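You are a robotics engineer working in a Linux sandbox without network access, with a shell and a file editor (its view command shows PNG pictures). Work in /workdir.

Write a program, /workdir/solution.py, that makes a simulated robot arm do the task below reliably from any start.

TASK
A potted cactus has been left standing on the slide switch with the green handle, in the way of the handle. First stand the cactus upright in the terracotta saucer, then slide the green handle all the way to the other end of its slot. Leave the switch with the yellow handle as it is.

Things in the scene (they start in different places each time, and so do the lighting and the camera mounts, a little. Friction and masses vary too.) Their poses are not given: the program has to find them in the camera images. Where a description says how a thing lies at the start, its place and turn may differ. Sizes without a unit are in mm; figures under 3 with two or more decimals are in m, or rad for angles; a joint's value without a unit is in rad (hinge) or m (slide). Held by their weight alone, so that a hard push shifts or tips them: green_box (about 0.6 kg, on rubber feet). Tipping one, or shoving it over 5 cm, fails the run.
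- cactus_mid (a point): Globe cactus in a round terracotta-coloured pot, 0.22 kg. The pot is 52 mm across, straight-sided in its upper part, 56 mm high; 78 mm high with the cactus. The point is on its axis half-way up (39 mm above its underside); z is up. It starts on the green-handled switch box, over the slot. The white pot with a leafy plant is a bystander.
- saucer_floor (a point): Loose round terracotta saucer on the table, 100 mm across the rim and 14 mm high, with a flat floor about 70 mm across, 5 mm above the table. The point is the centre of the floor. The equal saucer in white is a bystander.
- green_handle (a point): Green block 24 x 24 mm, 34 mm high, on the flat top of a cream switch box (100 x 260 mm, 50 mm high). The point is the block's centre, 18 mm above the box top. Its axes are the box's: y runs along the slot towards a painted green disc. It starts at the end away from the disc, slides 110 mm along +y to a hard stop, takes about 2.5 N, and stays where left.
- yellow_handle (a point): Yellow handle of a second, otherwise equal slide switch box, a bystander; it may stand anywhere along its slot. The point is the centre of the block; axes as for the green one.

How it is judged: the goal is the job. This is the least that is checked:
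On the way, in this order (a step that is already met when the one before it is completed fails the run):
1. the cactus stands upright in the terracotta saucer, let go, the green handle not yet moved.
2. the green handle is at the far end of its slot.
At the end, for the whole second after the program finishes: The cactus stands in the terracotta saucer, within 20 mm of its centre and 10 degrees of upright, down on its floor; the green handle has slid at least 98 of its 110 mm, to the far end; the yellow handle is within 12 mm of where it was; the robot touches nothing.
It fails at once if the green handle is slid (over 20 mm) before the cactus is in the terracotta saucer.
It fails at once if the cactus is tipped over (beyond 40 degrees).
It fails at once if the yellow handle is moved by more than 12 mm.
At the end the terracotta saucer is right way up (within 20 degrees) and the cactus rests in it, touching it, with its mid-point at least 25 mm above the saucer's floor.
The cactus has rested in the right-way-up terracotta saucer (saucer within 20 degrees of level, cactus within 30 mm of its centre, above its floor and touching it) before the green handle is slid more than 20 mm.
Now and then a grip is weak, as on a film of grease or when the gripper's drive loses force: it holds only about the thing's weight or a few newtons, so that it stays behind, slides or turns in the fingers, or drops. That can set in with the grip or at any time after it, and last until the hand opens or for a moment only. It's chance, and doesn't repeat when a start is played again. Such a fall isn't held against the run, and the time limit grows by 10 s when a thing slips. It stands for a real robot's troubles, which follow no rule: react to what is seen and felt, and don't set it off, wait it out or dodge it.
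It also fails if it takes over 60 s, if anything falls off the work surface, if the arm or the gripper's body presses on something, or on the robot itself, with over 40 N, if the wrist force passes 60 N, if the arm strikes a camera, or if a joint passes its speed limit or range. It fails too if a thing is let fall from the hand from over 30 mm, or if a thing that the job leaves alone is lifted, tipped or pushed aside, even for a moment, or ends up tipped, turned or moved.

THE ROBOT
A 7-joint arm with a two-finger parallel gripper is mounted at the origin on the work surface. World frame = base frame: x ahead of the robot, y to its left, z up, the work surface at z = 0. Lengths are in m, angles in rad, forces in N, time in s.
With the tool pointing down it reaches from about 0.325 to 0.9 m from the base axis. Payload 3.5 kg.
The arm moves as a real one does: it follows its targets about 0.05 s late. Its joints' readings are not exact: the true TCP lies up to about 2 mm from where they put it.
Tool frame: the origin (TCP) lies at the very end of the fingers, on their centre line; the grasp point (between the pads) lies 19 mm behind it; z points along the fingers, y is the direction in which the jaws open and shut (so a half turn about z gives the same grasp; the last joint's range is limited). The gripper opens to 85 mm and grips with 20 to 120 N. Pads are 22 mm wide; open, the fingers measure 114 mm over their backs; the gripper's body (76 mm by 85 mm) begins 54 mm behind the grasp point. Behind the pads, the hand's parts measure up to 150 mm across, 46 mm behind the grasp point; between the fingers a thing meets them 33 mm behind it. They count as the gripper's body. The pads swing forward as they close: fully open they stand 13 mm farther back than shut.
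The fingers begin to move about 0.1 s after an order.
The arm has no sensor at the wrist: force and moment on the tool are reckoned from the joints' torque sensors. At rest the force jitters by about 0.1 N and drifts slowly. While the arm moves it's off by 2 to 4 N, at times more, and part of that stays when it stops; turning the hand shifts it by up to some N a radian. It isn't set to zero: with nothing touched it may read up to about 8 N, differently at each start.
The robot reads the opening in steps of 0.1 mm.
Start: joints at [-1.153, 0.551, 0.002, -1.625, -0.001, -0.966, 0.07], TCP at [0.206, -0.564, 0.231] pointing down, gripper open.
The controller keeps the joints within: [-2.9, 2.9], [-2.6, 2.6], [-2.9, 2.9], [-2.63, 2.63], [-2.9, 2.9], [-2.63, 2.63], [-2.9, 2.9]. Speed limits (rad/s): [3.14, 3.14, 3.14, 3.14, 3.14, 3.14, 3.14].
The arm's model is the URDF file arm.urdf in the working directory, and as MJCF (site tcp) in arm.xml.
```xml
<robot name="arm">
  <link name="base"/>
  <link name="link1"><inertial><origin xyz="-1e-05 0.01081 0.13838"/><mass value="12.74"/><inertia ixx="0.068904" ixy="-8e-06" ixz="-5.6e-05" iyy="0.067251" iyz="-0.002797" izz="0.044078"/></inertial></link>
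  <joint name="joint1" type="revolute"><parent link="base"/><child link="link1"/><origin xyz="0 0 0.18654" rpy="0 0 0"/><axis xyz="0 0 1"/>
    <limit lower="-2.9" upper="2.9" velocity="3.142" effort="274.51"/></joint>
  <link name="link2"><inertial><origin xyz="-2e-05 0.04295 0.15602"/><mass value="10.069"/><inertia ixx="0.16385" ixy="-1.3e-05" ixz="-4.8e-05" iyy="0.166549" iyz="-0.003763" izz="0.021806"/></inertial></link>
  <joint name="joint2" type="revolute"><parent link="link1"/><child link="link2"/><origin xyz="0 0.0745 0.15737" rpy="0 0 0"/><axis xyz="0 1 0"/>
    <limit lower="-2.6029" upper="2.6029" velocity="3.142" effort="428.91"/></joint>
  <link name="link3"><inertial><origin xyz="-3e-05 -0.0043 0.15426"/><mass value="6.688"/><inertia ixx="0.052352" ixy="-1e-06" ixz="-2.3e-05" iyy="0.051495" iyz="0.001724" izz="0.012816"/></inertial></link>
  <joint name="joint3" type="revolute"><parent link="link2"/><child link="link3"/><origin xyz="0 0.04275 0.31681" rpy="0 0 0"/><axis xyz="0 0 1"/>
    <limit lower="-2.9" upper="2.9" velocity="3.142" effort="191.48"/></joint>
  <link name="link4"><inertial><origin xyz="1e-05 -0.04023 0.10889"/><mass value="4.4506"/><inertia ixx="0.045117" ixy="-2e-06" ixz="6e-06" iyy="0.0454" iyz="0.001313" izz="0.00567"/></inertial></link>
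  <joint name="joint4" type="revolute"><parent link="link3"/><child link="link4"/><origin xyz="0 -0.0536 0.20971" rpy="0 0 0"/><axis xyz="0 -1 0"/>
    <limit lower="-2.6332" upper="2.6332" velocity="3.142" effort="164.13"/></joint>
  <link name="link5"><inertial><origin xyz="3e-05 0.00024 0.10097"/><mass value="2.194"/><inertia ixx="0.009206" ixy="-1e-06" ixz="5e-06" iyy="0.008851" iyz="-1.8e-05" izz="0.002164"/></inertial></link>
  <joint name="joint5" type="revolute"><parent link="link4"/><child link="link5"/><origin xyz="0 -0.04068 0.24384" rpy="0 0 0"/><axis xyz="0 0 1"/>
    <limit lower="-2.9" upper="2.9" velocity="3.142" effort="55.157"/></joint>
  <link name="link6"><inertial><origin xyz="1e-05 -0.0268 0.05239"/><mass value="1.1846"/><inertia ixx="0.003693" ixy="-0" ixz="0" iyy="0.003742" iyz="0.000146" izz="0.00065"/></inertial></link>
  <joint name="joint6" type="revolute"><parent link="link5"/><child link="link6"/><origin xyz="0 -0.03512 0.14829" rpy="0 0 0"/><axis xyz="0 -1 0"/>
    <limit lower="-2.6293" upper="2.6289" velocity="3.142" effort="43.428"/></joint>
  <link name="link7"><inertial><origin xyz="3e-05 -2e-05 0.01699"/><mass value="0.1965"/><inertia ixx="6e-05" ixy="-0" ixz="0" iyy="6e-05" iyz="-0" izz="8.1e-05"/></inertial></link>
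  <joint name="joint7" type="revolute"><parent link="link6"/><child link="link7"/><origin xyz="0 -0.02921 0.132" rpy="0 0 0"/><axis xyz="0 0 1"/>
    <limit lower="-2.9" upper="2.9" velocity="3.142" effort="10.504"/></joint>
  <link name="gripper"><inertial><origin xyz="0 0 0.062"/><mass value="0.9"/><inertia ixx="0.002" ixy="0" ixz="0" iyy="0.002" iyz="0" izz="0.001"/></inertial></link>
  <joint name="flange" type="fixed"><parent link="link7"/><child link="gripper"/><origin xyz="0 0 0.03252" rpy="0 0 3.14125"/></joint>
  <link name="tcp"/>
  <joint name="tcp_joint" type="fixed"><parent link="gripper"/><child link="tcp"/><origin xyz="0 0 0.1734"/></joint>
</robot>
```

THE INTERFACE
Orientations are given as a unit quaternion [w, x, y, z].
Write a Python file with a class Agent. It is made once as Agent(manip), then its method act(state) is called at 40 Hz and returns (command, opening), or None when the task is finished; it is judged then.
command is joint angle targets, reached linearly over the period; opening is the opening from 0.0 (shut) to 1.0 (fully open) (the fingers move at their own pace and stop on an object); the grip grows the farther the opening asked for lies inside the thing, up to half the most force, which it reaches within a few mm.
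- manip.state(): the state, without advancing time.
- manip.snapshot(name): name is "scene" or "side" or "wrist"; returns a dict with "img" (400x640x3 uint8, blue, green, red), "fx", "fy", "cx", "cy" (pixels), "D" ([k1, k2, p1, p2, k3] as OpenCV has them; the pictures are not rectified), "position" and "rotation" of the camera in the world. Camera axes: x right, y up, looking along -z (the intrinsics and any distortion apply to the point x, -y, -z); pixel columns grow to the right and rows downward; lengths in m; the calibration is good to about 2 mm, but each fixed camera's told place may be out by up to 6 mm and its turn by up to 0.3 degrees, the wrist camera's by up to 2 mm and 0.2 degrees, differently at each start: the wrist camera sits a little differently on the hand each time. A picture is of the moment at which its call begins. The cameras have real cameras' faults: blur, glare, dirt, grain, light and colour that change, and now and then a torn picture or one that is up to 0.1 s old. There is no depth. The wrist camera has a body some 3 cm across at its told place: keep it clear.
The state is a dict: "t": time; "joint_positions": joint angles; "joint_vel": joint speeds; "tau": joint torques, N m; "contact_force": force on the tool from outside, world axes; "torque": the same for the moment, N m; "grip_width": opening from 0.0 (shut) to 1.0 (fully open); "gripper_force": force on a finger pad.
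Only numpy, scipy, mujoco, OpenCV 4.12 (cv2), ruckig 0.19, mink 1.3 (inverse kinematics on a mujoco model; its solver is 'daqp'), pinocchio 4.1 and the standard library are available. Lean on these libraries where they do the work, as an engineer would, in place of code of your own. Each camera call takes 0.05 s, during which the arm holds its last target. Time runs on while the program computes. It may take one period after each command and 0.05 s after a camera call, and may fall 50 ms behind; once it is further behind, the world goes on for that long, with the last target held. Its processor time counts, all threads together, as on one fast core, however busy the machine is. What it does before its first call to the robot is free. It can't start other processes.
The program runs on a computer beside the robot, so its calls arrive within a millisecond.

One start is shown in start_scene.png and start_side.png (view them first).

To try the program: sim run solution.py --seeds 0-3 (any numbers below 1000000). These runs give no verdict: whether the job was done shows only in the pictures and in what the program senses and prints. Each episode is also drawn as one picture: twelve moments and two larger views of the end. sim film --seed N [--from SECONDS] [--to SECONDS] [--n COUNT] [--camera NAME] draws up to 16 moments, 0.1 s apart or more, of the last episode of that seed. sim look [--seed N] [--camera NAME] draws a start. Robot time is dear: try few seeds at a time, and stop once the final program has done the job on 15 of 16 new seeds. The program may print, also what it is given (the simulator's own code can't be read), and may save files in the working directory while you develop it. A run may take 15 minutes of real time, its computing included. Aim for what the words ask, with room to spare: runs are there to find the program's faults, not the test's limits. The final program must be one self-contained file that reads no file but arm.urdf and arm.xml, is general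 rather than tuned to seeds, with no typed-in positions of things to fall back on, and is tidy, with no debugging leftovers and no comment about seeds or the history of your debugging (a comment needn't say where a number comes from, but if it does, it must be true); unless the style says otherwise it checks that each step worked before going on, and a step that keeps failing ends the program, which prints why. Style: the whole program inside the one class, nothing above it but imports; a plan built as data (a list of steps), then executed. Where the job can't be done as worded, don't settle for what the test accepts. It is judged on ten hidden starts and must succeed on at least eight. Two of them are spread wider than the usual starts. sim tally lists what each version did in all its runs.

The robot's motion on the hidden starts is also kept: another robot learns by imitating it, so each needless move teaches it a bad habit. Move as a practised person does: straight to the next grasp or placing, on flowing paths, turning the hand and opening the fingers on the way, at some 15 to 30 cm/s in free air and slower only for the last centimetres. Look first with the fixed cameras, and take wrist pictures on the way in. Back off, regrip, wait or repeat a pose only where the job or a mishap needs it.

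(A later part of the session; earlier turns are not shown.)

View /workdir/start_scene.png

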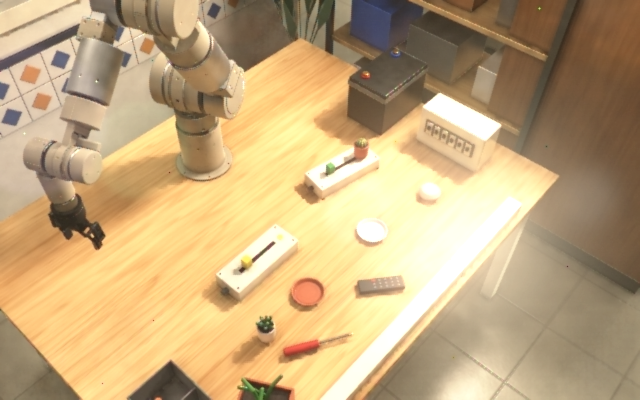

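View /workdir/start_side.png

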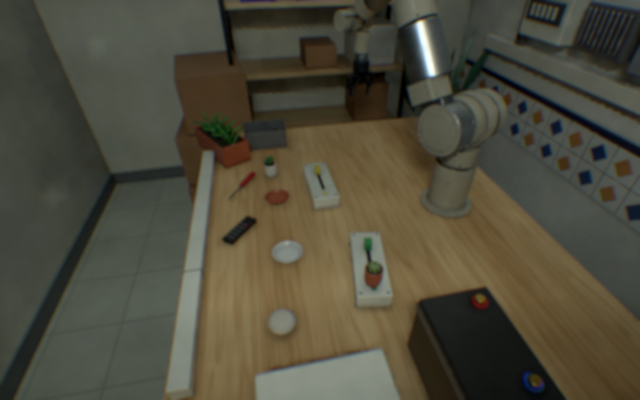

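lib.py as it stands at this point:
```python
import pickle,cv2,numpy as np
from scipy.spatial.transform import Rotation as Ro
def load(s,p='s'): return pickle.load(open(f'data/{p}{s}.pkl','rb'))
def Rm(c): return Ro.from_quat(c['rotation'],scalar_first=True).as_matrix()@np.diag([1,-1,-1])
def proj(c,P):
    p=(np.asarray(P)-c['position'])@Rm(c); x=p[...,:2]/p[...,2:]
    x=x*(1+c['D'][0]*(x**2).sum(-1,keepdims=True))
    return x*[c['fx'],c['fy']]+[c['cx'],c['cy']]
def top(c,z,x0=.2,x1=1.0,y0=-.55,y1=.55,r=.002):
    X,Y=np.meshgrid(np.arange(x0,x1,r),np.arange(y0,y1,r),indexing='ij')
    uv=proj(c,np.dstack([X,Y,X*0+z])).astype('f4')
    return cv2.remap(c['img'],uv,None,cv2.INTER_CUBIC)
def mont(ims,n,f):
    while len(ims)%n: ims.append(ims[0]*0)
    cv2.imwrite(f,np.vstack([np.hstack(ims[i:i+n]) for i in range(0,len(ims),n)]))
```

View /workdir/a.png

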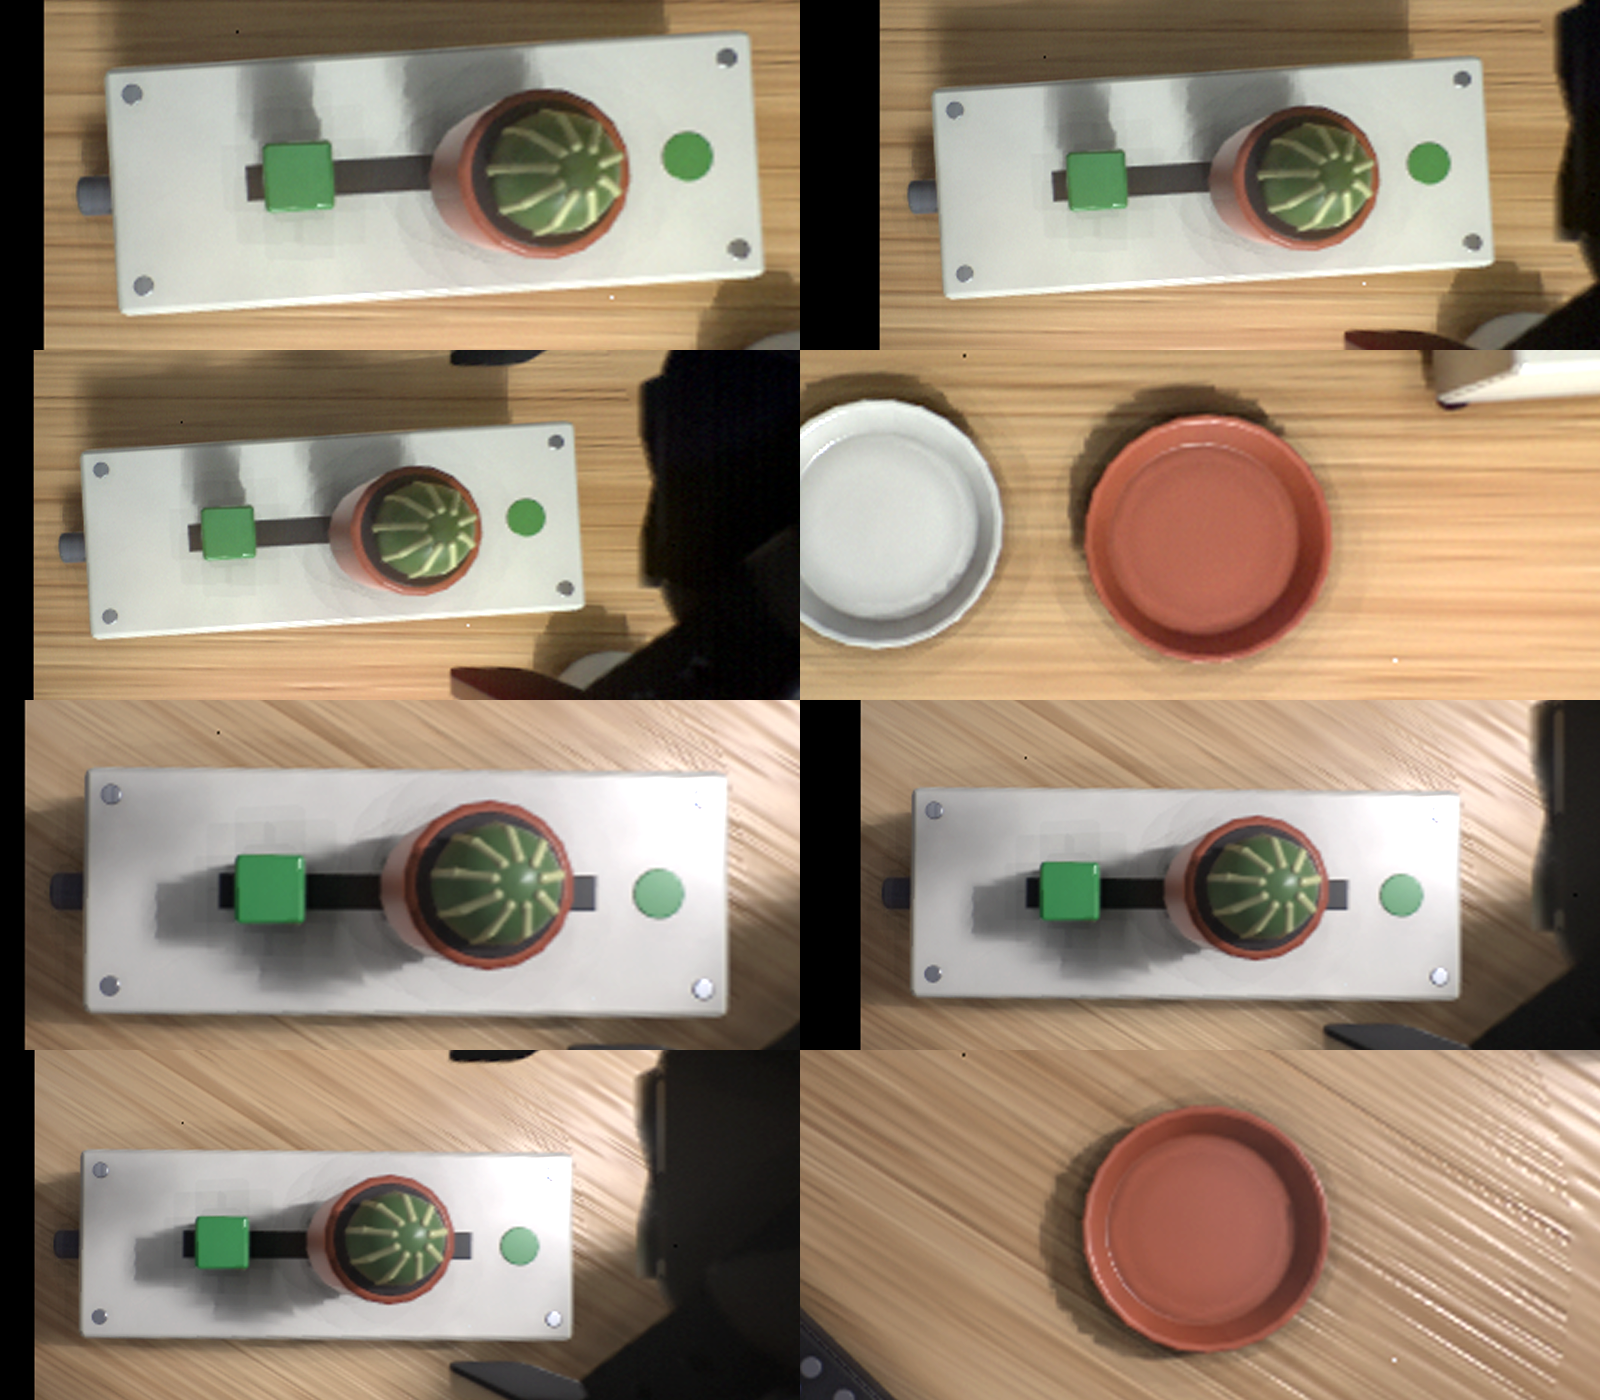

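```bash
cd /workdir; python -c "
from lib import *
np.set_printoptions(precision=2,suppress=True,linewidth=200)
for s in (0,1,3,22):
  D=load(s,'p');L=D['log'];print(D['est'][2],L[-1]['q'],L[-1]['cmd'],np.arctan2(L[-1]['cmd'][1],L[-1]['cmd'][0]),L[0]['q'],L[0]['t'])
"; python - <<'E'
import mink,inspect
print(inspect.signature(mink.solve_ik)); print(inspect.signature(mink.FrameTask.__init__)); print(inspect.signature(mink.ConfigurationLimit.__init__))
E
```

View /workdir/pics/film_32_22.png

```text
-0.4188790204786379 [-0.03  0.73  0.   -1.53 -0.   -0.87  1.96] [ 0.65 -0.06  0.14] -0.09784605426629281 [-1.15  0.55  0.   -1.63 -0.   -0.96  0.07] 0.0
0.0 [ 0.03  0.78  0.   -1.44 -0.   -0.93  1.6 ] [ 0.68 -0.02  0.14] -0.029231437372220257 [-1.15  0.55  0.   -1.63 -0.   -0.96  0.07] 0.0
0.34906585039886595 [ 0.06  0.75  0.   -1.5  -0.   -0.89  1.28] [ 0.66 -0.    0.14] -0.006024023516170372 [-1.15  0.55  0.   -1.63 -0.   -0.96  0.07] 0.0
0.5585053606381853 [ 0.23  0.77  0.   -1.46 -0.   -0.91  1.24] [0.67 0.11 0.14] 0.1661195508959876 [-1.15  0.55  0.   -1.63 -0.   -0.96  0.07] 0.0
(configuration: mink.configuration.Configuration, tasks: Sequence[mink.tasks.task.BaseTask], dt: float, solver: str, damping: float = 1e-12, safety_break: bool = False, limits: Optional[Sequence[mink.limits.limit.Limit]] = None, constraints: Optional[Sequence[mink.tasks.task.Task]] = None, **kwargs) -> numpy.ndarray
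(self, frame_name: 'str | int', frame_type: 'str', position_cost: 'npt.ArrayLike', orientation_cost: 'npt.ArrayLike', gain: 'float' = 1.0, lm_damping: 'float' = 0.0)
(self, model: mujoco._structs.MjModel, gain: float = 0.95, min_distance_from_limits: float = 0.0)
```

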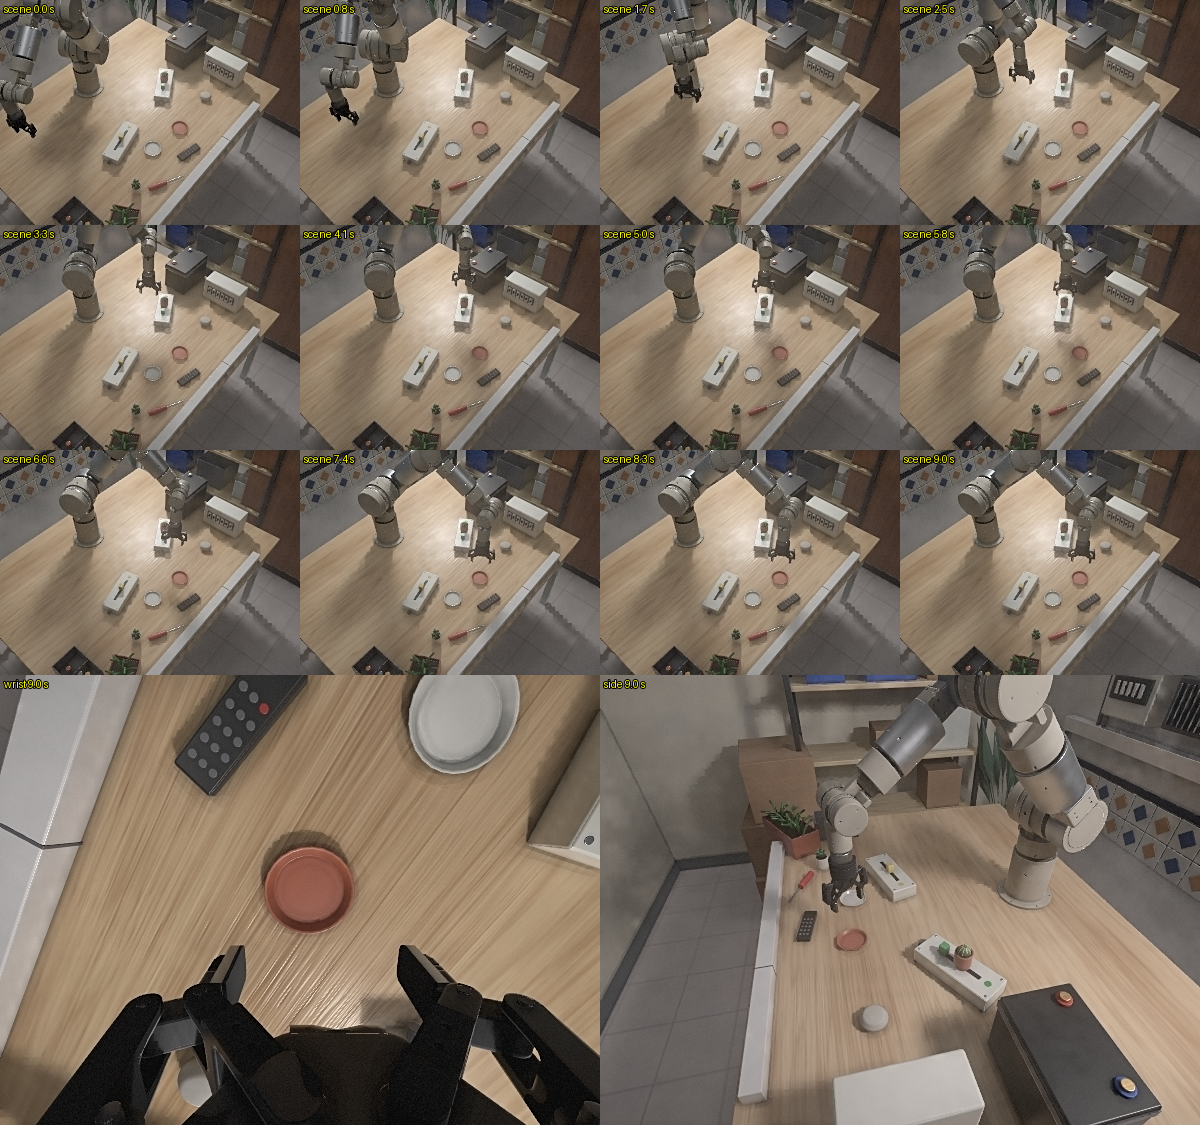

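```bash
cd /workdir; cat > solution.py <<'E'
import itertools

import cv2
import mink
import mujoco
import numpy as np
import ruckig
from scipy import ndimage
from scipy.spatial.transform import Rotation


class Agent:
    """Stands the cactus in the terracotta saucer, then slides the green handle to its far end.

    The fixed cameras find the things; wrist pictures taken on the way in refine them.
    A pose is (x, y, yaw). The hand always points down; at hand yaw = box yaw its jaws lie
    across the slot. Steps are generators that yield one command per control period.
    """

    DT = 0.025
    TRIES = 4

    # The things (m).
    BOX_TOP = 0.050
    TRAVEL = 0.110
    HANDLE_WIDTH = 0.024
    POT_WIDTH = 0.052
    SAUCER_FLOOR = 0.005

    # The hand (m).
    JAW_SPAN = 0.085
    POT_OPENING = 0.080
    RELEASE_OPENING = 0.068
    HANDLE_OPENING = 0.048
    SQUEEZE = 0.006             # how far inside a thing the jaws are sent
    POT_GRIP_HEIGHT = 0.031     # TCP above the pot's underside
    HANDLE_GRIP_Z = 0.060
    CLEAR_Z = 0.135             # TCP height at which a held pot clears the handles
    WRIST_RANGE = 2.75          # rad

    # Motion (m, s).
    CRUISE = 0.28
    ACCEL = 0.9
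    JERK = 8.0
    MIN_RADIUS = 0.40           # paths bend round the base at this distance

    # Top-view grid for the search in the fixed cameras.
    CELL = 0.004
    GRID_ORIGIN = np.array([0.12, -0.66])
    GRID_SHAPE = (220, 330)

    def __init__(self, manip):
        cv2.setNumThreads(1)
        self.manip = manip
        model = mujoco.MjModel.from_xml_path("arm.xml")
        self.commanded = mink.Configuration(model)
        self.measured = mink.Configuration(model)
        self.reach = mink.FrameTask("tcp", "site", position_cost=1.0, orientation_cost=0.5)
        self.elbow = mink.PostureTask(model, cost=[0, 0, 0.02, 0, 0, 0, 0])
        self.elbow.set_target(np.zeros(7))
        self.limits = [mink.ConfigurationLimit(model, min_distance_from_limits=0.04)]

        self.state = None
        self.target = None          # commanded TCP position
        self.yaw = None             # commanded hand yaw
        self.opening = self.JAW_SPAN
        self.cactus = self.saucer = self.box = None
        self.cactus_base = self.BOX_TOP
        self.slid = 0.0

        # Each step returns None if it worked, or else what went wrong.
        # After a failure "recover" is run and the plan goes on from "resume".
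        self.plan = [
            dict(name="survey", do=self._survey, recover=None, resume="survey"),
            dict(name="grasp cactus", do=self._grasp_cactus,
                 recover=self._refind_cactus, resume="grasp cactus"),
            dict(name="place cactus", do=self._place_cactus,
                 recover=self._refind_cactus, resume="grasp cactus"),
            dict(name="grasp handle", do=self._grasp_handle,
                 recover=self._let_go, resume="grasp handle"),
            dict(name="slide handle", do=self._slide_handle,
                 recover=self._let_go, resume="grasp handle"),
            dict(name="withdraw", do=self._withdraw, recover=None, resume="withdraw"),
        ]
        self.commands = self._execute()

    def act(self, state):
        self.state = state
        self.measured.update(state["joint_positions"])
        return next(self.commands, None)

    def _execute(self):
        self.commanded.update(self.state["joint_positions"])
        axes = self.commanded.data.site_xmat[0].reshape(3, 3)
        self.target, self.yaw = self._tcp(), np.arctan2(axes[0, 0], -axes[1, 0])
        names = [step["name"] for step in self.plan]
        failures = dict.fromkeys(names, 0)
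        index = 0
        while index < len(self.plan):
            step = self.plan[index]
            problem = yield from step["do"]()
            if problem is None:
                index += 1
                continue
            failures[step["name"]] += 1
            print(f"{self.state['t']:.1f} s, {step['name']}: {problem}")
            lost = (yield from step["recover"]()) if step["recover"] else None
            if lost or failures[step["name"]] >= self.TRIES:
                print(f"Giving up on '{step['name']}': {lost or problem}")
                return
            index = names.index(step["resume"])
        print(f"Done after {self.state['t']:.1f} s")

    # ------------------------------------------------------------------ steps

    def _survey(self):
        views = [self._view("scene"), self._view("side")]
        cactus, box, box_score = self._search_switch(views)
        saucer, saucer_score = self._search_saucer(views)
        if box_score < 1.5 or saucer_score < 0.4:
            yield from self._hold(0.2)
            return "the cactus on its switch, or the saucer, is not to be seen"
        self.cactus, _ = self._fit(views, self._pot_model(self.BOX_TOP), cactus, 0.012)
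        self.box, _ = self._fit(views, self._switch_model(0.0), box, 0.012, turn=0.1)
        self.saucer, _ = self._fit(views, self._saucer_model(), saucer, 0.012)

    def _grasp_cactus(self):
        def look():
            views = [self._view("wrist")]
            pose, score = self._fit(views, self._pot_model(self.cactus_base), self.cactus, 0.02)
            if score > 0.3:
                self.cactus = pose
                return np.r_[pose[:2], yaw]

        yaw = self._hand_yaw()
        goal = np.r_[self.cactus[:2], self.cactus_base + self.POT_GRIP_HEIGHT]
        blocked = yield from self._move(
            self._route(goal, goal[2] + 0.10), yaw, self.POT_OPENING,
            slow=[(0.075, 0.12), (0.01, 0.08)], look=(0.07, look), stop=self._bump(0.06, 15.0))
        if blocked:
            return "the fingers met something on the way down"
        return (yield from self._grip(self.POT_WIDTH))

    def _place_cactus(self):
        def look():
            views = [self._view("wrist")]
            pose, score = self._fit(views, self._saucer_model(), self.saucer, 0.016)
            if score > 0.25:
                self.saucer = pose
                return np.r_[pose[:2], yaw]

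        def stop(left):
            return not self._holding(self.POT_WIDTH) or touchdown(left)

        touchdown = self._bump(0.03, 4.0)
        yaw = self._within_wrist_range(self.yaw, self.saucer)
        goal = np.r_[self.saucer[:2], self.SAUCER_FLOOR + self.POT_GRIP_HEIGHT - 0.004]
        yield from self._move(self._route(goal, self.CLEAR_Z, rise=0.03), yaw, self.opening,
                              slow=[(0.075, 0.12), (0.022, 0.06), (0.008, 0.025)],
                              look=(0.07, look), stop=stop)
        if not self._holding(self.POT_WIDTH):
            return "the cactus slipped out of the fingers"
        yield from self._release(self.RELEASE_OPENING)
        self.cactus, self.cactus_base = np.r_[self.target[:2], 0.0], self.SAUCER_FLOOR
        for _ in range(2):
            pose, score = self._fit([self._view("wrist")], self._pot_model(self.SAUCER_FLOOR),
                                    self.cactus, 0.02)
            if score > 0.25 and np.linalg.norm(pose[:2] - self.saucer[:2]) < 0.014:
                return None
        return "the cactus is not standing in the middle of the saucer"

    def _grasp_handle(self):
        def look():
            if self._see_switch():
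                return np.r_[self._slot_point(self.slid), self._hand_yaw()]

        goal = np.r_[self._slot_point(self.slid), self.HANDLE_GRIP_Z]
        blocked = yield from self._move(
            self._route(goal, self.CLEAR_Z, rise=0.055), self._hand_yaw(), self.HANDLE_OPENING,
            slow=[(0.06, 0.11), (0.01, 0.08)], look=(0.055, look), stop=self._bump(0.04, 15.0))
        if blocked:
            return "the fingers met something on the way down"
        return (yield from self._grip(self.HANDLE_WIDTH))

    def _slide_handle(self):
        def stop(left):
            return not self._holding(self.HANDLE_WIDTH) or jammed(left)

        jammed = self._bump(np.inf, 12.0)
        start = self.target
        along = self._slot_point(self.TRAVEL + 0.0015) - self._slot_point(self.slid)
        yield from self._move([start, start + np.r_[along, 0.0]], self.yaw, self.opening,
                              slow=[(0.11, 0.16), (0.006, 0.04)], stop=stop)
        yield from self._release(self.HANDLE_OPENING)
        self.slid += np.linalg.norm(self.target - start)
        if not (self._see_switch() or self._see_switch()):
            return "the handle is not to be seen"
        if self.slid < self.TRAVEL - 0.005:
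            return f"the handle has only slid {1000 * self.slid:.0f} mm"

    def _withdraw(self):
        yield from self._rise(self.CLEAR_Z - 0.015)

    def _let_go(self):
        yield from self._release(self.HANDLE_OPENING)
        yield from self._rise(self.CLEAR_Z - 0.015)
        self._see_switch()

    def _refind_cactus(self):
        yield from self._release(self.POT_OPENING)
        yield from self._rise(0.2)
        return "not yet"

    # ------------------------------------------------------------------ hand

    def _tcp(self):
        return self.measured.data.site_xpos[0].copy()

    def _width(self):
        return self.state["grip_width"] * self.JAW_SPAN

    def _holding(self, width):
        return abs(self._width() - width) < 0.004

    def _grip(self, width):
        self.opening = width - self.SQUEEZE
        for _ in range(round(0.8 / self.DT)):
            yield self._command(self.target, self.yaw)
            if self.state["gripper_force"] > 25.0:
                break
        if not self._holding(width):
            return f"the jaws shut to {1000 * self._width():.0f} mm, not {1000 * width:.0f} mm"

    def _release(self, opening):
        self.opening = opening
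        for _ in range(round(0.8 / self.DT)):
            if self._width() > opening - 0.004:
                break
            yield self._command(self.target, self.yaw)

    def _bump(self, within, force):
        """A test for a sudden change of the tool force over the last stretch of a move."""
        history = []

        def felt(left):
            history.append(self.state["contact_force"])
            if left > within or len(history) < 10:
                return False
            change = history[-1] - np.median(history[-10:-2], axis=0)
            return (np.linalg.norm(change) if np.isinf(within) else change[2]) > force
        return felt

    def _within_wrist_range(self, yaw, place):
        """The hand yaw nearest to the given one that the last joint can take at a place."""
        centred = np.pi / 2 + np.arctan2(place[1], place[0]) + 0.09
        return np.clip(yaw, centred - self.WRIST_RANGE, centred + self.WRIST_RANGE)

    def _hand_yaw(self):
        """Jaws across the slot, by the smallest turn that the last joint allows all along it."""
        ends = [self._slot_point(0.0), self._slot_point(self.TRAVEL)]
        yaws = [yaw for yaw in self.box[2] + np.pi * np.arange(-2, 3)
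                if all(self._within_wrist_range(yaw, end) == yaw for end in ends)]
        return min(yaws, key=lambda yaw: abs(yaw - self.yaw))

    def _slot_point(self, slid):
        x, y, yaw = self.box
        return np.array([x, y]) + (slid - self.TRAVEL / 2) * np.array([-np.sin(yaw), np.cos(yaw)])

    # ------------------------------------------------------------------ motion

    def _command(self, position, yaw):
        self.target, self.yaw = position, yaw
        down = mink.SO3.from_z_radians(yaw - np.pi / 2) @ mink.SO3.from_x_radians(np.pi)
        self.reach.set_target(mink.SE3.from_rotation_and_translation(down, position))
        for _ in range(2):
            step = mink.solve_ik(self.commanded, [self.reach, self.elbow], 1.0, "daqp",
                                 damping=1e-4, limits=self.limits)
            self.commanded.integrate_inplace(step, 1.0)
        return self.commanded.q, self.opening / self.JAW_SPAN

    def _hold(self, seconds):
        for _ in range(round(seconds / self.DT)):
            yield self._command(self.target, self.yaw)

    def _rise(self, z):
        if z > self.target[2] + 0.002:
            yield from self._move([self.target, np.r_[self.target[:2], z]], self.yaw, self.opening)

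    def _route(self, goal, height, rise=0.0):
        """Corner points up, over and down to a goal, leaving and arriving vertically."""
        start, over = self.target, np.r_[goal[:2], height]
        if np.linalg.norm(start[:2] - goal[:2]) < 0.005:
            return [start, goal]
        corners = [start]
        if start[2] < height - 0.01:
            corners += [start + [0, 0, min(rise, 0.7 * (height - start[2]))], np.r_[start[:2], height]]
        across = over - corners[-1]
        share = np.clip(-corners[-1][:2] @ across[:2] / (across[:2] @ across[:2]), 0, 1)
        nearest = corners[-1] + share * across
        radius = np.linalg.norm(nearest[:2])
        if 0.15 < share < 0.85 and radius < self.MIN_RADIUS:
            corners.append(nearest * np.r_[[2 * self.MIN_RADIUS / radius - 1] * 2, 1])
        else:
            corners.append(over - across * min(0.5, 0.2 / np.linalg.norm(across)))
        return corners + [over, goal + [0, 0, 0.4 * (height - goal[2])], goal]

    def _move(self, corners, yaw, opening, slow=(), look=None, stop=None):
        """Follow a smooth path; returns True if "stop" cut it short.

        slow: (distance from the end, speed limit) pairs.
        look: (distance from the end, function giving a better final pose, or None).
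        stop: function of the distance left.
        """
        path = np.array(corners)
        for _ in range(5):      # Chaikin's corner cutting
            cuts = np.stack([0.75 * path[:-1] + 0.25 * path[1:], 0.25 * path[:-1] + 0.75 * path[1:]], 1)
            path = np.vstack([path[0], cuts.reshape(-1, 3)[1:-1], path[-1]])
        knots = np.r_[0, np.cumsum(np.linalg.norm(np.diff(path, axis=0), axis=1))]
        length = knots[-1]
        arc = np.linspace(0, length, int(length / 0.002) + 3)
        path = np.column_stack([np.interp(arc, knots, axis) for axis in path.T])

        bend = np.linalg.norm(np.gradient(np.gradient(path, arc, axis=0), arc, axis=0), axis=1)
        speed = np.minimum(self.CRUISE, np.sqrt(1.2 / (ndimage.uniform_filter1d(bend, 7) + 1e-3)))
        for left, limit in slow:
            speed = np.where(length - arc <= left, np.minimum(speed, limit), speed)
        braking = self.ACCEL * arc
        speed = np.sqrt(np.minimum.accumulate((speed ** 2 + braking)[::-1])[::-1] - braking)

        # The hand turns, and the jaws change their opening, while the path runs level.
        level = np.r_[0, np.cumsum(np.linalg.norm(np.diff(path[:, :2], axis=0), axis=1) + 1e-9)]
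        level /= level[-1]
        yaws = self.yaw + (yaw - self.yaw) * level ** 2 * (3 - 2 * level)
        speed = np.minimum(speed, 1.5 / (np.abs(np.gradient(yaws, arc)) + 1e-3))

        # One coordinate runs along the path; three more blend in what the wrist camera finds.
        otg = ruckig.Ruckig(4, self.DT)
        now, out = ruckig.InputParameter(4), ruckig.OutputParameter(4)
        now.synchronization = ruckig.Synchronization.No
        now.target_position = [length, 0, 0, 0]
        now.max_acceleration = [self.ACCEL, 0.6, 0.6, 4.0]
        now.max_jerk = [self.JERK, 8.0, 8.0, 40.0]
        s, result = 0.0, ruckig.Result.Working
        while result == ruckig.Result.Working:
            if stop and stop(length - s):
                self.target = self._tcp()
                return True
            if look and length - s < look[0]:
                better, look = look[1](), None
                if better is not None:
                    now.target_position = [length, *(better - np.r_[path[-1, :2], yaw])]
            if opening > self.opening or np.interp(s, arc, level) > 0.3:
                self.opening = opening
            ahead = s + 0.08 * now.current_velocity[0]
            now.max_velocity = [min(np.interp([s, ahead], arc, speed)), 0.08, 0.08, 0.5]
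            result = otg.update(now, out)
            out.pass_to_input(now)
            s, dx, dy, dyaw = out.new_position
            position = np.array([np.interp(s, arc, axis) for axis in path.T]) + [dx, dy, 0]
            yield self._command(position, np.interp(s, arc, yaws) + dyaw)
        return False

    # ------------------------------------------------------------------ pictures

    def _view(self, camera):
        """A rectified picture as three lighting-tolerant maps, with its projection matrix."""
        shot = self.manip.snapshot(camera)
        lens = np.array([[shot["fx"], 0, shot["cx"]], [0, shot["fy"], shot["cy"]], [0, 0, 1]])
        image = cv2.undistort(shot["img"], lens, shot["D"]) if np.any(shot["D"]) else shot["img"]
        axes = Rotation.from_quat(np.roll(shot["rotation"], -1)).as_matrix() * [1, -1, -1]
        blue, green, red = cv2.split(cv2.GaussianBlur(image.astype(np.float32), (0, 0), 0.8) + 6)
        return dict(projection=lens @ np.c_[axes.T, -axes.T @ shot["position"]],
                    red=(red - green) / (red + green),
                    pale=(blue - red) / (blue + red),
                    light=0.25 * np.log(blue + green + red))

    def _top_view(self, view, feature, z):
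        """A feature map resampled on the grid, as if all of it lay at height z."""
        (x, y), cell = self.GRID_ORIGIN, self.CELL
        warp = view["projection"] @ np.array([[0, cell, x], [cell, 0, y], [0, 0, z], [0, 0, 1]])
        return cv2.warpPerspective(view[feature], warp, self.GRID_SHAPE[::-1],
                                   flags=cv2.INTER_LINEAR | cv2.WARP_INVERSE_MAP,
                                   borderMode=cv2.BORDER_REPLICATE)

    def _spots(self, grid, inner, outer):
        """How far a circle of radius inner stands out from one of radius outer, all the way round."""
        grid = cv2.GaussianBlur(grid, (0, 0), 1.0)

        def ring(radius):
            steps = np.rint(self._circle(radius, 0, 12)[:, :2] / self.CELL).astype(int)
            return np.array([np.roll(grid, step, (0, 1)) for step in steps])
        contrast = np.tanh((ring(inner) - ring(outer)) / 0.12)
        return contrast.mean(0) - 0.5 * contrast.std(0)

    def _peaks(self, grid, count):
        cells = np.argwhere(grid == cv2.dilate(grid, np.ones((9, 9))))
        cells = cells[np.argsort(-grid[tuple(cells.T)])[:count]]
        return self.GRID_ORIGIN + self.CELL * cells, grid[tuple(cells.T)]

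    def _lookup(self, grid, points):
        cells = np.moveaxis((points - self.GRID_ORIGIN) / self.CELL, -1, 0)
        return ndimage.map_coordinates(grid, cells, order=0, mode="nearest")

    def _search_saucer(self, views):
        grid = np.mean([self._spots(self._top_view(v, "red", 0.01), 0.038, 0.062) for v in views], 0)
        (place,), (score,) = self._peaks(grid, 1)
        return np.r_[place, 0.0], score

    def _search_switch(self, views):
        """The best trio of a red pot, a green handle behind it and a pale box under both."""
        def spots(sign, z, inner, outer):
            return np.mean([self._spots(sign * self._top_view(v, "red", z), inner, outer)
                            for v in views], 0)

        pots, pot_scores = self._peaks(spots(1, self.BOX_TOP + 0.008, 0.008, 0.04), 8)
        yaws = np.radians(np.arange(-180, 180, 4))
        along = np.c_[-np.sin(yaws), np.cos(yaws)][:, None]
        handles = pots[:, None, None] - np.arange(0.05, 0.135, 0.008)[:, None] * along
        centres = handles + self.TRAVEL / 2 * along
        scores = pot_scores[:, None, None] + self._lookup(spots(-1, 0.07, 0.004, 0.028), handles)

        def border(half_width, half_length):
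            local = np.array([(x, y) for x in (-half_width, half_width) for y in np.linspace(-0.11, 0.11, 6)]
                             + [(x, y) for y in (-half_length, half_length) for x in (-0.03, 0, 0.03)])
            forward = along[..., None, :]
            return centres[..., None, :] + local[:, :1] * forward[..., ::-1] * [1, -1] + local[:, 1:] * forward

        inside, outside = border(0.034, 0.112), border(0.08, 0.16)
        for view in views:
            pale = cv2.GaussianBlur(self._top_view(view, "pale", 0.045), (0, 0), 1.0)
            contrast = self._lookup(pale, inside) - self._lookup(pale, outside)
            scores += 1.5 / len(views) * np.tanh(contrast / 0.12).mean(-1)
        best = np.unravel_index(scores.argmax(), scores.shape)
        return np.r_[pots[best[0]], 0.0], np.r_[centres[best], yaws[best[1]]], scores[best]

    def _see_switch(self):
        """Update the box's pose and the handle's place in its slot from a wrist picture."""
        views = [self._view("wrist")]
        box, score = self._fit(views, self._switch_model(None), self.box, 0.016, turn=0.08)
        if score < 0.25:
            return False
        self.box = box
        travels = np.arange(-0.01, self.TRAVEL + 0.01, 0.001)
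        handle = [self._outline(views[0], *self._handle_part(slid), box) for slid in travels[::10]]
        return True

    # ------------------------------------------------------------------ outline fitting
    # A model is a list of convex parts: (corners, feature, +1 if higher inside or else -1, samples).

    @staticmethod
    def _circle(radius, z, count=24):
        angles = np.linspace(0, 2 * np.pi, count, endpoint=False)
        return np.c_[radius * np.cos(angles), radius * np.sin(angles), np.full(count, z)]

    @staticmethod
    def _block(width, length, bottom, top):
        return np.array(list(itertools.product((-width / 2, width / 2), (-length / 2, length / 2),
                                               (bottom, top))))

    def _pot_model(self, base):
        radius, rim = self.POT_WIDTH / 2, base + 0.056
        pot = np.vstack([self._circle(0.02, base), self._circle(radius, base + 0.02),
                         self._circle(radius, rim)])
        return [(pot, "red", 1, 40), (self._circle(0.0225, rim), "red", -1, 40)]

    def _saucer_model(self):
        return [(np.vstack([self._circle(0.04, 0.0), self._circle(0.0495, 0.014)]), "red", 1, 60)]

    def _handle_part(self, slid):
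        block = self._block(self.HANDLE_WIDTH, self.HANDLE_WIDTH, self.BOX_TOP + 0.001, self.BOX_TOP + 0.035)
        return block + [0, slid - self.TRAVEL / 2, 0], "red", -1, 24

    def _switch_model(self, slid):
        """Box, slot and painted disc, and the handle unless slid is None."""
        parts = [(self._block(0.099, 0.259, 0.003, self.BOX_TOP), "pale", 1, 60),
                 (self._block(0.014, 0.150, self.BOX_TOP, self.BOX_TOP), "light", -1, 36),
                 (self._circle(0.01, self.BOX_TOP) + [0, 0.1, 0], "red", -1, 12)]
        return parts if slid is None else parts + [self._handle_part(slid)]

    @staticmethod
    def _project(view, points, poses):
        """Pixels (pose, point, 2) of a model's points at many poses."""
        x, y, z = points.T
        px, py, pz, shift = view["projection"].T
        one = np.ones_like(x)
        terms = np.array([np.outer(one, px), np.outer(one, py),
                          np.outer(x, px) + np.outer(y, py), np.outer(x, py) - np.outer(y, px),
                          np.outer(z, pz) + shift], np.float32)
        weights = np.c_[poses[:, :2], np.cos(poses[:, 2]), np.sin(poses[:, 2]), np.ones(len(poses))]
        rays = np.tensordot(weights.astype(np.float32), terms, 1)
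        return rays[..., :2] / np.maximum(rays[..., 2:], 1e-3)

    def _outline(self, view, corners, count, pose):
        """Points spread along a convex part's silhouette, and the picture's outward normals there."""
        pixels = self._project(view, corners, pose[None])[0]
        hull = cv2.convexHull(pixels, returnPoints=False)[:, 0]
        hull = np.r_[hull, hull[0]]
        knots = np.r_[0, np.cumsum(np.linalg.norm(np.diff(corners[hull], axis=0), axis=1))]
        arc = (np.arange(count) + 0.5) / count * knots[-1]
        edges = np.diff(pixels[hull], axis=0)[np.searchsorted(knots, arc) - 1]
        normals = edges[:, ::-1] * np.float32([1, -1]) / np.linalg.norm(edges, axis=1, keepdims=True)
        return np.column_stack([np.interp(arc, knots, axis) for axis in corners[hull].T]), normals

    def _scores(self, views, model, poses, gap):
        """Mean contrast across the model's outlines, from -1 to 1, for each pose."""
        contrasts = []
        for view, (corners, feature, sign, count) in itertools.product(views, model):
            points, normals = self._outline(view, corners, count, poses[len(poses) // 2])
            pixels = self._project(view, points, poses)
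            inside, outside = (cv2.remap(view[feature], pixels + side * gap * normals, None,
                                         cv2.INTER_LINEAR, borderMode=cv2.BORDER_REPLICATE)
                               for side in (-1, 1))
            step = sign * (inside - outside)
            contrasts.append(step / (np.abs(step) + 0.06))
        return np.hstack(contrasts).mean(1)

    def _fit(self, views, model, pose, reach, turn=0.0):
        """The pose near the given one at which the model's outlines fit best, and its score."""
        for span, steps, gap in ((1.0, 15, 2.0), (0.15, 7, 1.3)):
            shifts = np.linspace(-1, 1, steps) * span * reach
            turns = np.linspace(-1, 1, 7) * min(1, 2 * span) * turn if turn else [0.0]
            poses = pose + np.stack(np.meshgrid(shifts, shifts, turns), -1).reshape(-1, 3)
            scores = self._scores(views, model, poses, gap)
            pose = poses[scores.argmax()]
        return pose, scores.max()
E
python - <<'E'
import re
s=open('solution.py').read()
old=s[s.index('        travels = np.arange(-0.01'):s.index('    # ------------------------------------------------------------------ outline')]
new='''        handle, *look = self._handle_part(0.0)
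        slid = np.arange(-0.01, self.TRAVEL + 0.01, 0.001)
        shifts = np.array([self._slot_point(s) for s in slid]) - self._slot_point(0.0)
        poses = box + np.c_[shifts, np.zeros(len(slid))]
        scores = np.concatenate([self._scores(views, [(handle, *look)], chunk, 1.5)
                                 for chunk in np.array_split(poses, 6)])
        if scores.max() < 0.25:
            return False
        self.slid = np.clip(slid[scores.argmax()], 0, self.TRAVEL)
        return True

'''
s=s.replace(old,new); open('solution.py','w').write(s)
E
cat > off.py <<'E'
from lib import *
import solution,time,sys
np.set_printoptions(precision=1,suppress=True,linewidth=200)
class M:
    def snapshot(s,n): return s.d[n]
m=M(); A=solution.Agent(m)
def V(c): m.d={'x':c}; return A._view('x')
def f(p): return np.r_[p[:2]*1e3,np.degrees(p[2])]
if __name__=='__main__':
  for s in (0,1,2,3,6,22):
    D=load(s,'p'); m.d=dict(scene=D['fixed'][0],side=D['fixed'][1]); t=time.time()
    list(A._survey()); print('seed',s,f(A.cactus),f(A.box),f(A.saucer),time.time()-t)
    for k,(t,c) in enumerate(D['pics']):
        t0=time.time(); v=[V(c)]; t1=time.time()
        a,sa=A._fit(v,A._pot_model(.05),A.cactus,.02); t2=time.time()
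        b,sb=A._fit(v,A._switch_model(None),A.box,.016,.08); t3=time.time()
        e,se=A._fit(v,A._saucer_model(),A.saucer,.016)
        b0=A.box; m.d={'wrist':c}; ok=A._see_switch(); A.box=b0
        print('  ',k,f(a-A.cactus),'%.2f'%sa,f(b-A.box),'%.2f'%sb,f(e-A.saucer),'%.2f'%se,ok,round(A.slid*1e3),np.array([t1-t0,t2-t1,t3-t2])*1e3)
E
python off.py
```

```text
seed 0 [ 475.5 -123.9    0. ] [ 459.4 -166.9  -24. ] [652.1 -67.5   0. ] 0.12877702713012695
   0 [11.4  9.6  0. ] 0.21 [11.4 13.8  2. ] 0.17 [ 4.6 -3.1  0. ] 0.29 False 0 [ 4.4  2.6 10.5]
   1 [ 8.6 -2.9  0. ] 0.39 [ 6.9 -3.8  0.5] 0.37 [11.4 -5.3  0. ] 0.12 True 1 [ 4.2  2.8 10.5]
   2 [ 8.6 -2.9  0. ] 0.50 [ 6.9 -3.8  0.5] 0.51 [ 6.1 -3.8  0. ] 0.28 True 3 [ 4.3  2.8 10.7]
   3 [ 8.6 -3.9  0. ] 0.59 [ 6.9 -3.8  0.5] 0.51 [ 6.7 -4.7  0. ] 0.29 True 0 [ 4.2  2.8 10.5]
   4 [ 8.6 -2.9  0. ] 0.56 [ 7.7 -3.8  0.5] 0.50 [ 6.9 -3.8  0. ] 0.30 True 0 [ 4.3  2.9 10.8]
   5 [ 8.6 -2.9  0. ] 0.55 [ 6.9 -3.8  0.5] 0.50 [ 6.1 -3.   0. ] 0.29 True 0 [ 4.4  2.9 10.8]
   6 [ 7.6 -2.9  0. ] 0.46 [ 6.9 -3.   0.6] 0.40 [ 6.1 -3.1  0. ] 0.42 True 0 [ 4.1  2.4 10.6]
   7 [ 5.7 -3.9  0. ] 0.34 [ 9.9 -4.6  3.5] 0.25 [ 5.4 -3.8  0. ] 0.51 False 0 [ 4.4  3.  11.2]
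seed 1 [576.  222.9   0. ] [573.1 202.7   3.4] [685.7 -25.2   0. ] 0.11882495880126953
   0 [4.7 5.6 0. ] 0.44 [1.5 5.4 0.5] 0.24 [3.  6.9 0. ] 0.60 False 0 [ 4.8  3.1 10.8]
   1 [3.7 3.7 0. ] 0.36 [0.8 7.5 0.5] 0.47 [3.1 6.9 0. ] 0.64 True 0 [ 4.3  2.8 10.6]
   2 [2.9 3.9 0. ] 0.55 [1.5 3.8 0. ] 0.57 [3.  6.9 0. ] 0.46 True 0 [ 4.2  2.8 10.3]
   3 [1.9 3.9 0. ] 0.61 [2.3 3.8 0. ] 0.61 [2.4 6.9 0. ] 0.24 True 0 [ 4.2  2.8 10.6]
   4 [1.9 3.9 0. ] 0.62 [1.5 3.8 0. ] 0.62 [0.7 6.9 0. ] 0.23 True 0 [2.8 1.6 5.7]
   5 [1.9 3.9 0. ] 0.63 [1.5 4.6 0. ] 0.59 [  9.1 -10.6   0. ] 0.04 True 0 [2.8 1.6 5.8]
   6 [16.1  7.6  0. ] 0.17 [-0.8  3.9  2.6] 0.30 [2.3 6.9 0. ] 0.65 True 2 [2.9 1.6 5.9]
   7 [ 10.4 -18.    0. ] 0.12 [-3.9  3.1  3.7] 0.16 [2.3 7.7 0. ] 0.68 False 2 [3.4 2.5 6.5]
seed 2 [515.4 -37.6   0. ] [ 513.  -108.6   -5.3] [718.9  52.5   0. ] 0.06960797309875488
   0 [ 9.6 22.   0. ] 0.07 [-1.6 -7.7 -0.6] 0.19 [ 0.  -6.9  0. ] 0.52 False 2 [3.  1.6 5.9]
   1 [ 5.7 -6.7  0. ] 0.18 [-1.6 -5.4  0. ] 0.31 [ 0.8 -3.8  0. ] 0.24 True 1 [2.8 1.5 5.5]
   2 [ 4.7 -6.7  0. ] 0.46 [ 0.  -4.6 -0.5] 0.35 [ 0.  -5.4  0. ] 0.45 True 0 [3.  1.6 5.8]
   3 [ 4.7 -6.7  0. ] 0.62 [-0.8 -4.7  0. ] 0.43 [-0.8 -4.6  0. ] 0.62 True 0 [2.8 1.5 5.7]
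   4 [ 4.7 -6.7  0. ] 0.61 [ 0.  -3.8  0. ] 0.42 [-0.8 -4.6  0. ] 0.61 True 0 [2.7 1.6 5.9]
   5 [ 4.7 -6.7  0. ] 0.57 [-0.8 -5.4  0. ] 0.46 [ 0.  -3.8  0. ] 0.36 True 1 [2.8 1.6 5.9]
   6 [ 2.9 -5.7  0. ] 0.45 [-0.8 -3.1  0.6] 0.25 [-0.8 -3.1  0. ] 0.46 False 1 [2.7 1.5 5.9]
   7 [ 1.9 -5.7  0. ] 0.39 [-1.6 -3.1  0.6] 0.16 [-1.5 -3.1  0. ] 0.57 False 1 [2.7 1.6 6. ]
seed 3 [496.  250.9   0. ] [512.6 222.5  20. ] [666.3  -9.2   0. ] 0.07041358947753906
   0 [2.9 3.  0. ] 0.19 [ 9.8  6.1 -5. ] 0.27 [0.  6.1 0. ] 0.64 True 87 [3.  1.6 5.7]
   1 [1.9 2.9 0. ] 0.26 [0.7 4.6 0. ] 0.42 [-0.8  6.9  0. ] 0.42 True 0 [2.9 1.5 5.5]
   2 [1.  2.9 0. ] 0.57 [ 0.8  4.6 -0.5] 0.53 [-1.5  6.9  0. ] 0.20 True 1 [2.8 1.5 5.5]
   3 [0.  2.9 0. ] 0.66 [0.  5.4 0. ] 0.59 [-3.1 10.7  0. ] 0.06 True 0 [2.8 1.6 5.9]
   4 [0.  2.9 0. ] 0.66 [0.  5.4 0. ] 0.59 [ 0.  -6.9  0. ] 0.06 True 0 [2.8 1.6 5.8]
   5 [0.  2.9 0. ] 0.64 [0.  5.4 0. ] 0.57 [ -4.6 -13.7   0. ] 0.05 True 0 [2.8 1.6 5.8]
   6 [ 3.9 17.   0. ] 0.06 [0.  3.8 1.5] 0.18 [-1.5  6.9  0. ] 0.63 False 0 [2.8 1.6 5.9]
   7 [ 5.7 11.3  0. ] 0.05 [-17.6 -13.6   4.6] 0.09 [-1.5  6.9  0. ] 0.65 False 0 [2.9 1.6 6. ]
seed 6 [ 580.1 -250.2    0. ] [ 594.  -294.1    6.9] [625.2 183.4   0. ] 0.07237386703491211
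   0 [ 3.9 -3.9  0. ] 0.52 [ 0.   0.  -0.9] 0.42 [-13.6 -11.5   0. ] 0.05 True 0 [3.  1.6 5.8]
   1 [ 1.9 -2.9  0. ] 0.53 [ 0.  -1.5 -0.5] 0.42 [1.5 2.2 0. ] 0.34 True 0 [2.8 1.6 5.6]
   2 [ 1.  -3.9  0. ] 0.53 [-1.5 -1.6  0. ] 0.43 [-1.5  7.7  0. ] 0.23 True 0 [2.7 1.6 5.7]
   3 [ 0.  -3.9  0. ] 0.53 [-1.5 -1.5  0. ] 0.53 [-16.1  13.8   0. ] 0.06 True 0 [2.8 1.5 5.6]
   4 [ 0.  -3.9  0. ] 0.56 [-1.5 -1.5  0. ] 0.52 [-1.6 11.5  0. ] 0.09 True 0 [2.7 1.6 5.6]
   5 [ 0.  -3.9  0. ] 0.55 [-1.5  0.8  0. ] 0.46 [-14.4 -18.4   0. ] 0.11 True 0 [2.8 1.6 5.8]
   6 [ 2.9 21.   0. ] 0.06 [-0.8 10.7 -3.1] 0.03 [-3.1  0.8  0. ] 0.64 False 0 [2.7 1.6 5.8]
   7 [17.1  2.9  0. ] 0.03 [-9.1  0.8 -4.6] 0.04 [-3.1  0.8  0. ] 0.61 False 0 [2.8 1.6 5.8]
seed 22 [372.  321.7   0. ] [379.6 314.6  31.4] [669.7 111.4   0. ] 0.07543754577636719
   0 [5.7 8.4 0. ] 0.21 [3.8 2.3 0.2] 0.20 [0.  1.5 0. ] 0.68 False 0 [3.3 1.6 5.7]
   1 [3.9 5.7 0. ] 0.33 [1.5 3.1 0.5] 0.32 [-1.5  2.3  0. ] 0.38 True 0 [2.8 1.6 5.7]
   2 [2.9 5.7 0. ] 0.56 [2.3 2.3 0.5] 0.51 [16.8 10.6  0. ] 0.03 True 1 [2.8 1.5 5.7]
   3 [2.9 5.7 0. ] 0.70 [2.3 3.1 0. ] 0.53 [-3.1 15.2  0. ] 0.02 True 0 [2.8 1.6 5.7]
   4 [2.9 5.7 0. ] 0.69 [3.1 3.8 0. ] 0.53 [-1.5 14.4  0. ] 0.03 True 0 [2.9 1.6 5.8]
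   5 [2.9 5.7 0. ] 0.69 [3.1 3.8 0. ] 0.55 [6.9 9.1 0. ] 0.03 True 0 [2.8 1.6 5.8]
   6 [20.  10.4  0. ] 0.06 [-7.7  7.7 -5. ] 0.10 [-0.8  2.3  0. ] 0.66 False 0 [2.8 1.7 6. ]
   7 [15.3  9.4  0. ] 0.10 [-5.3 -6.9  6. ] 0.13 [-0.8  2.3  0. ] 0.67 False 0 [2.7 1.6 6.4]
```

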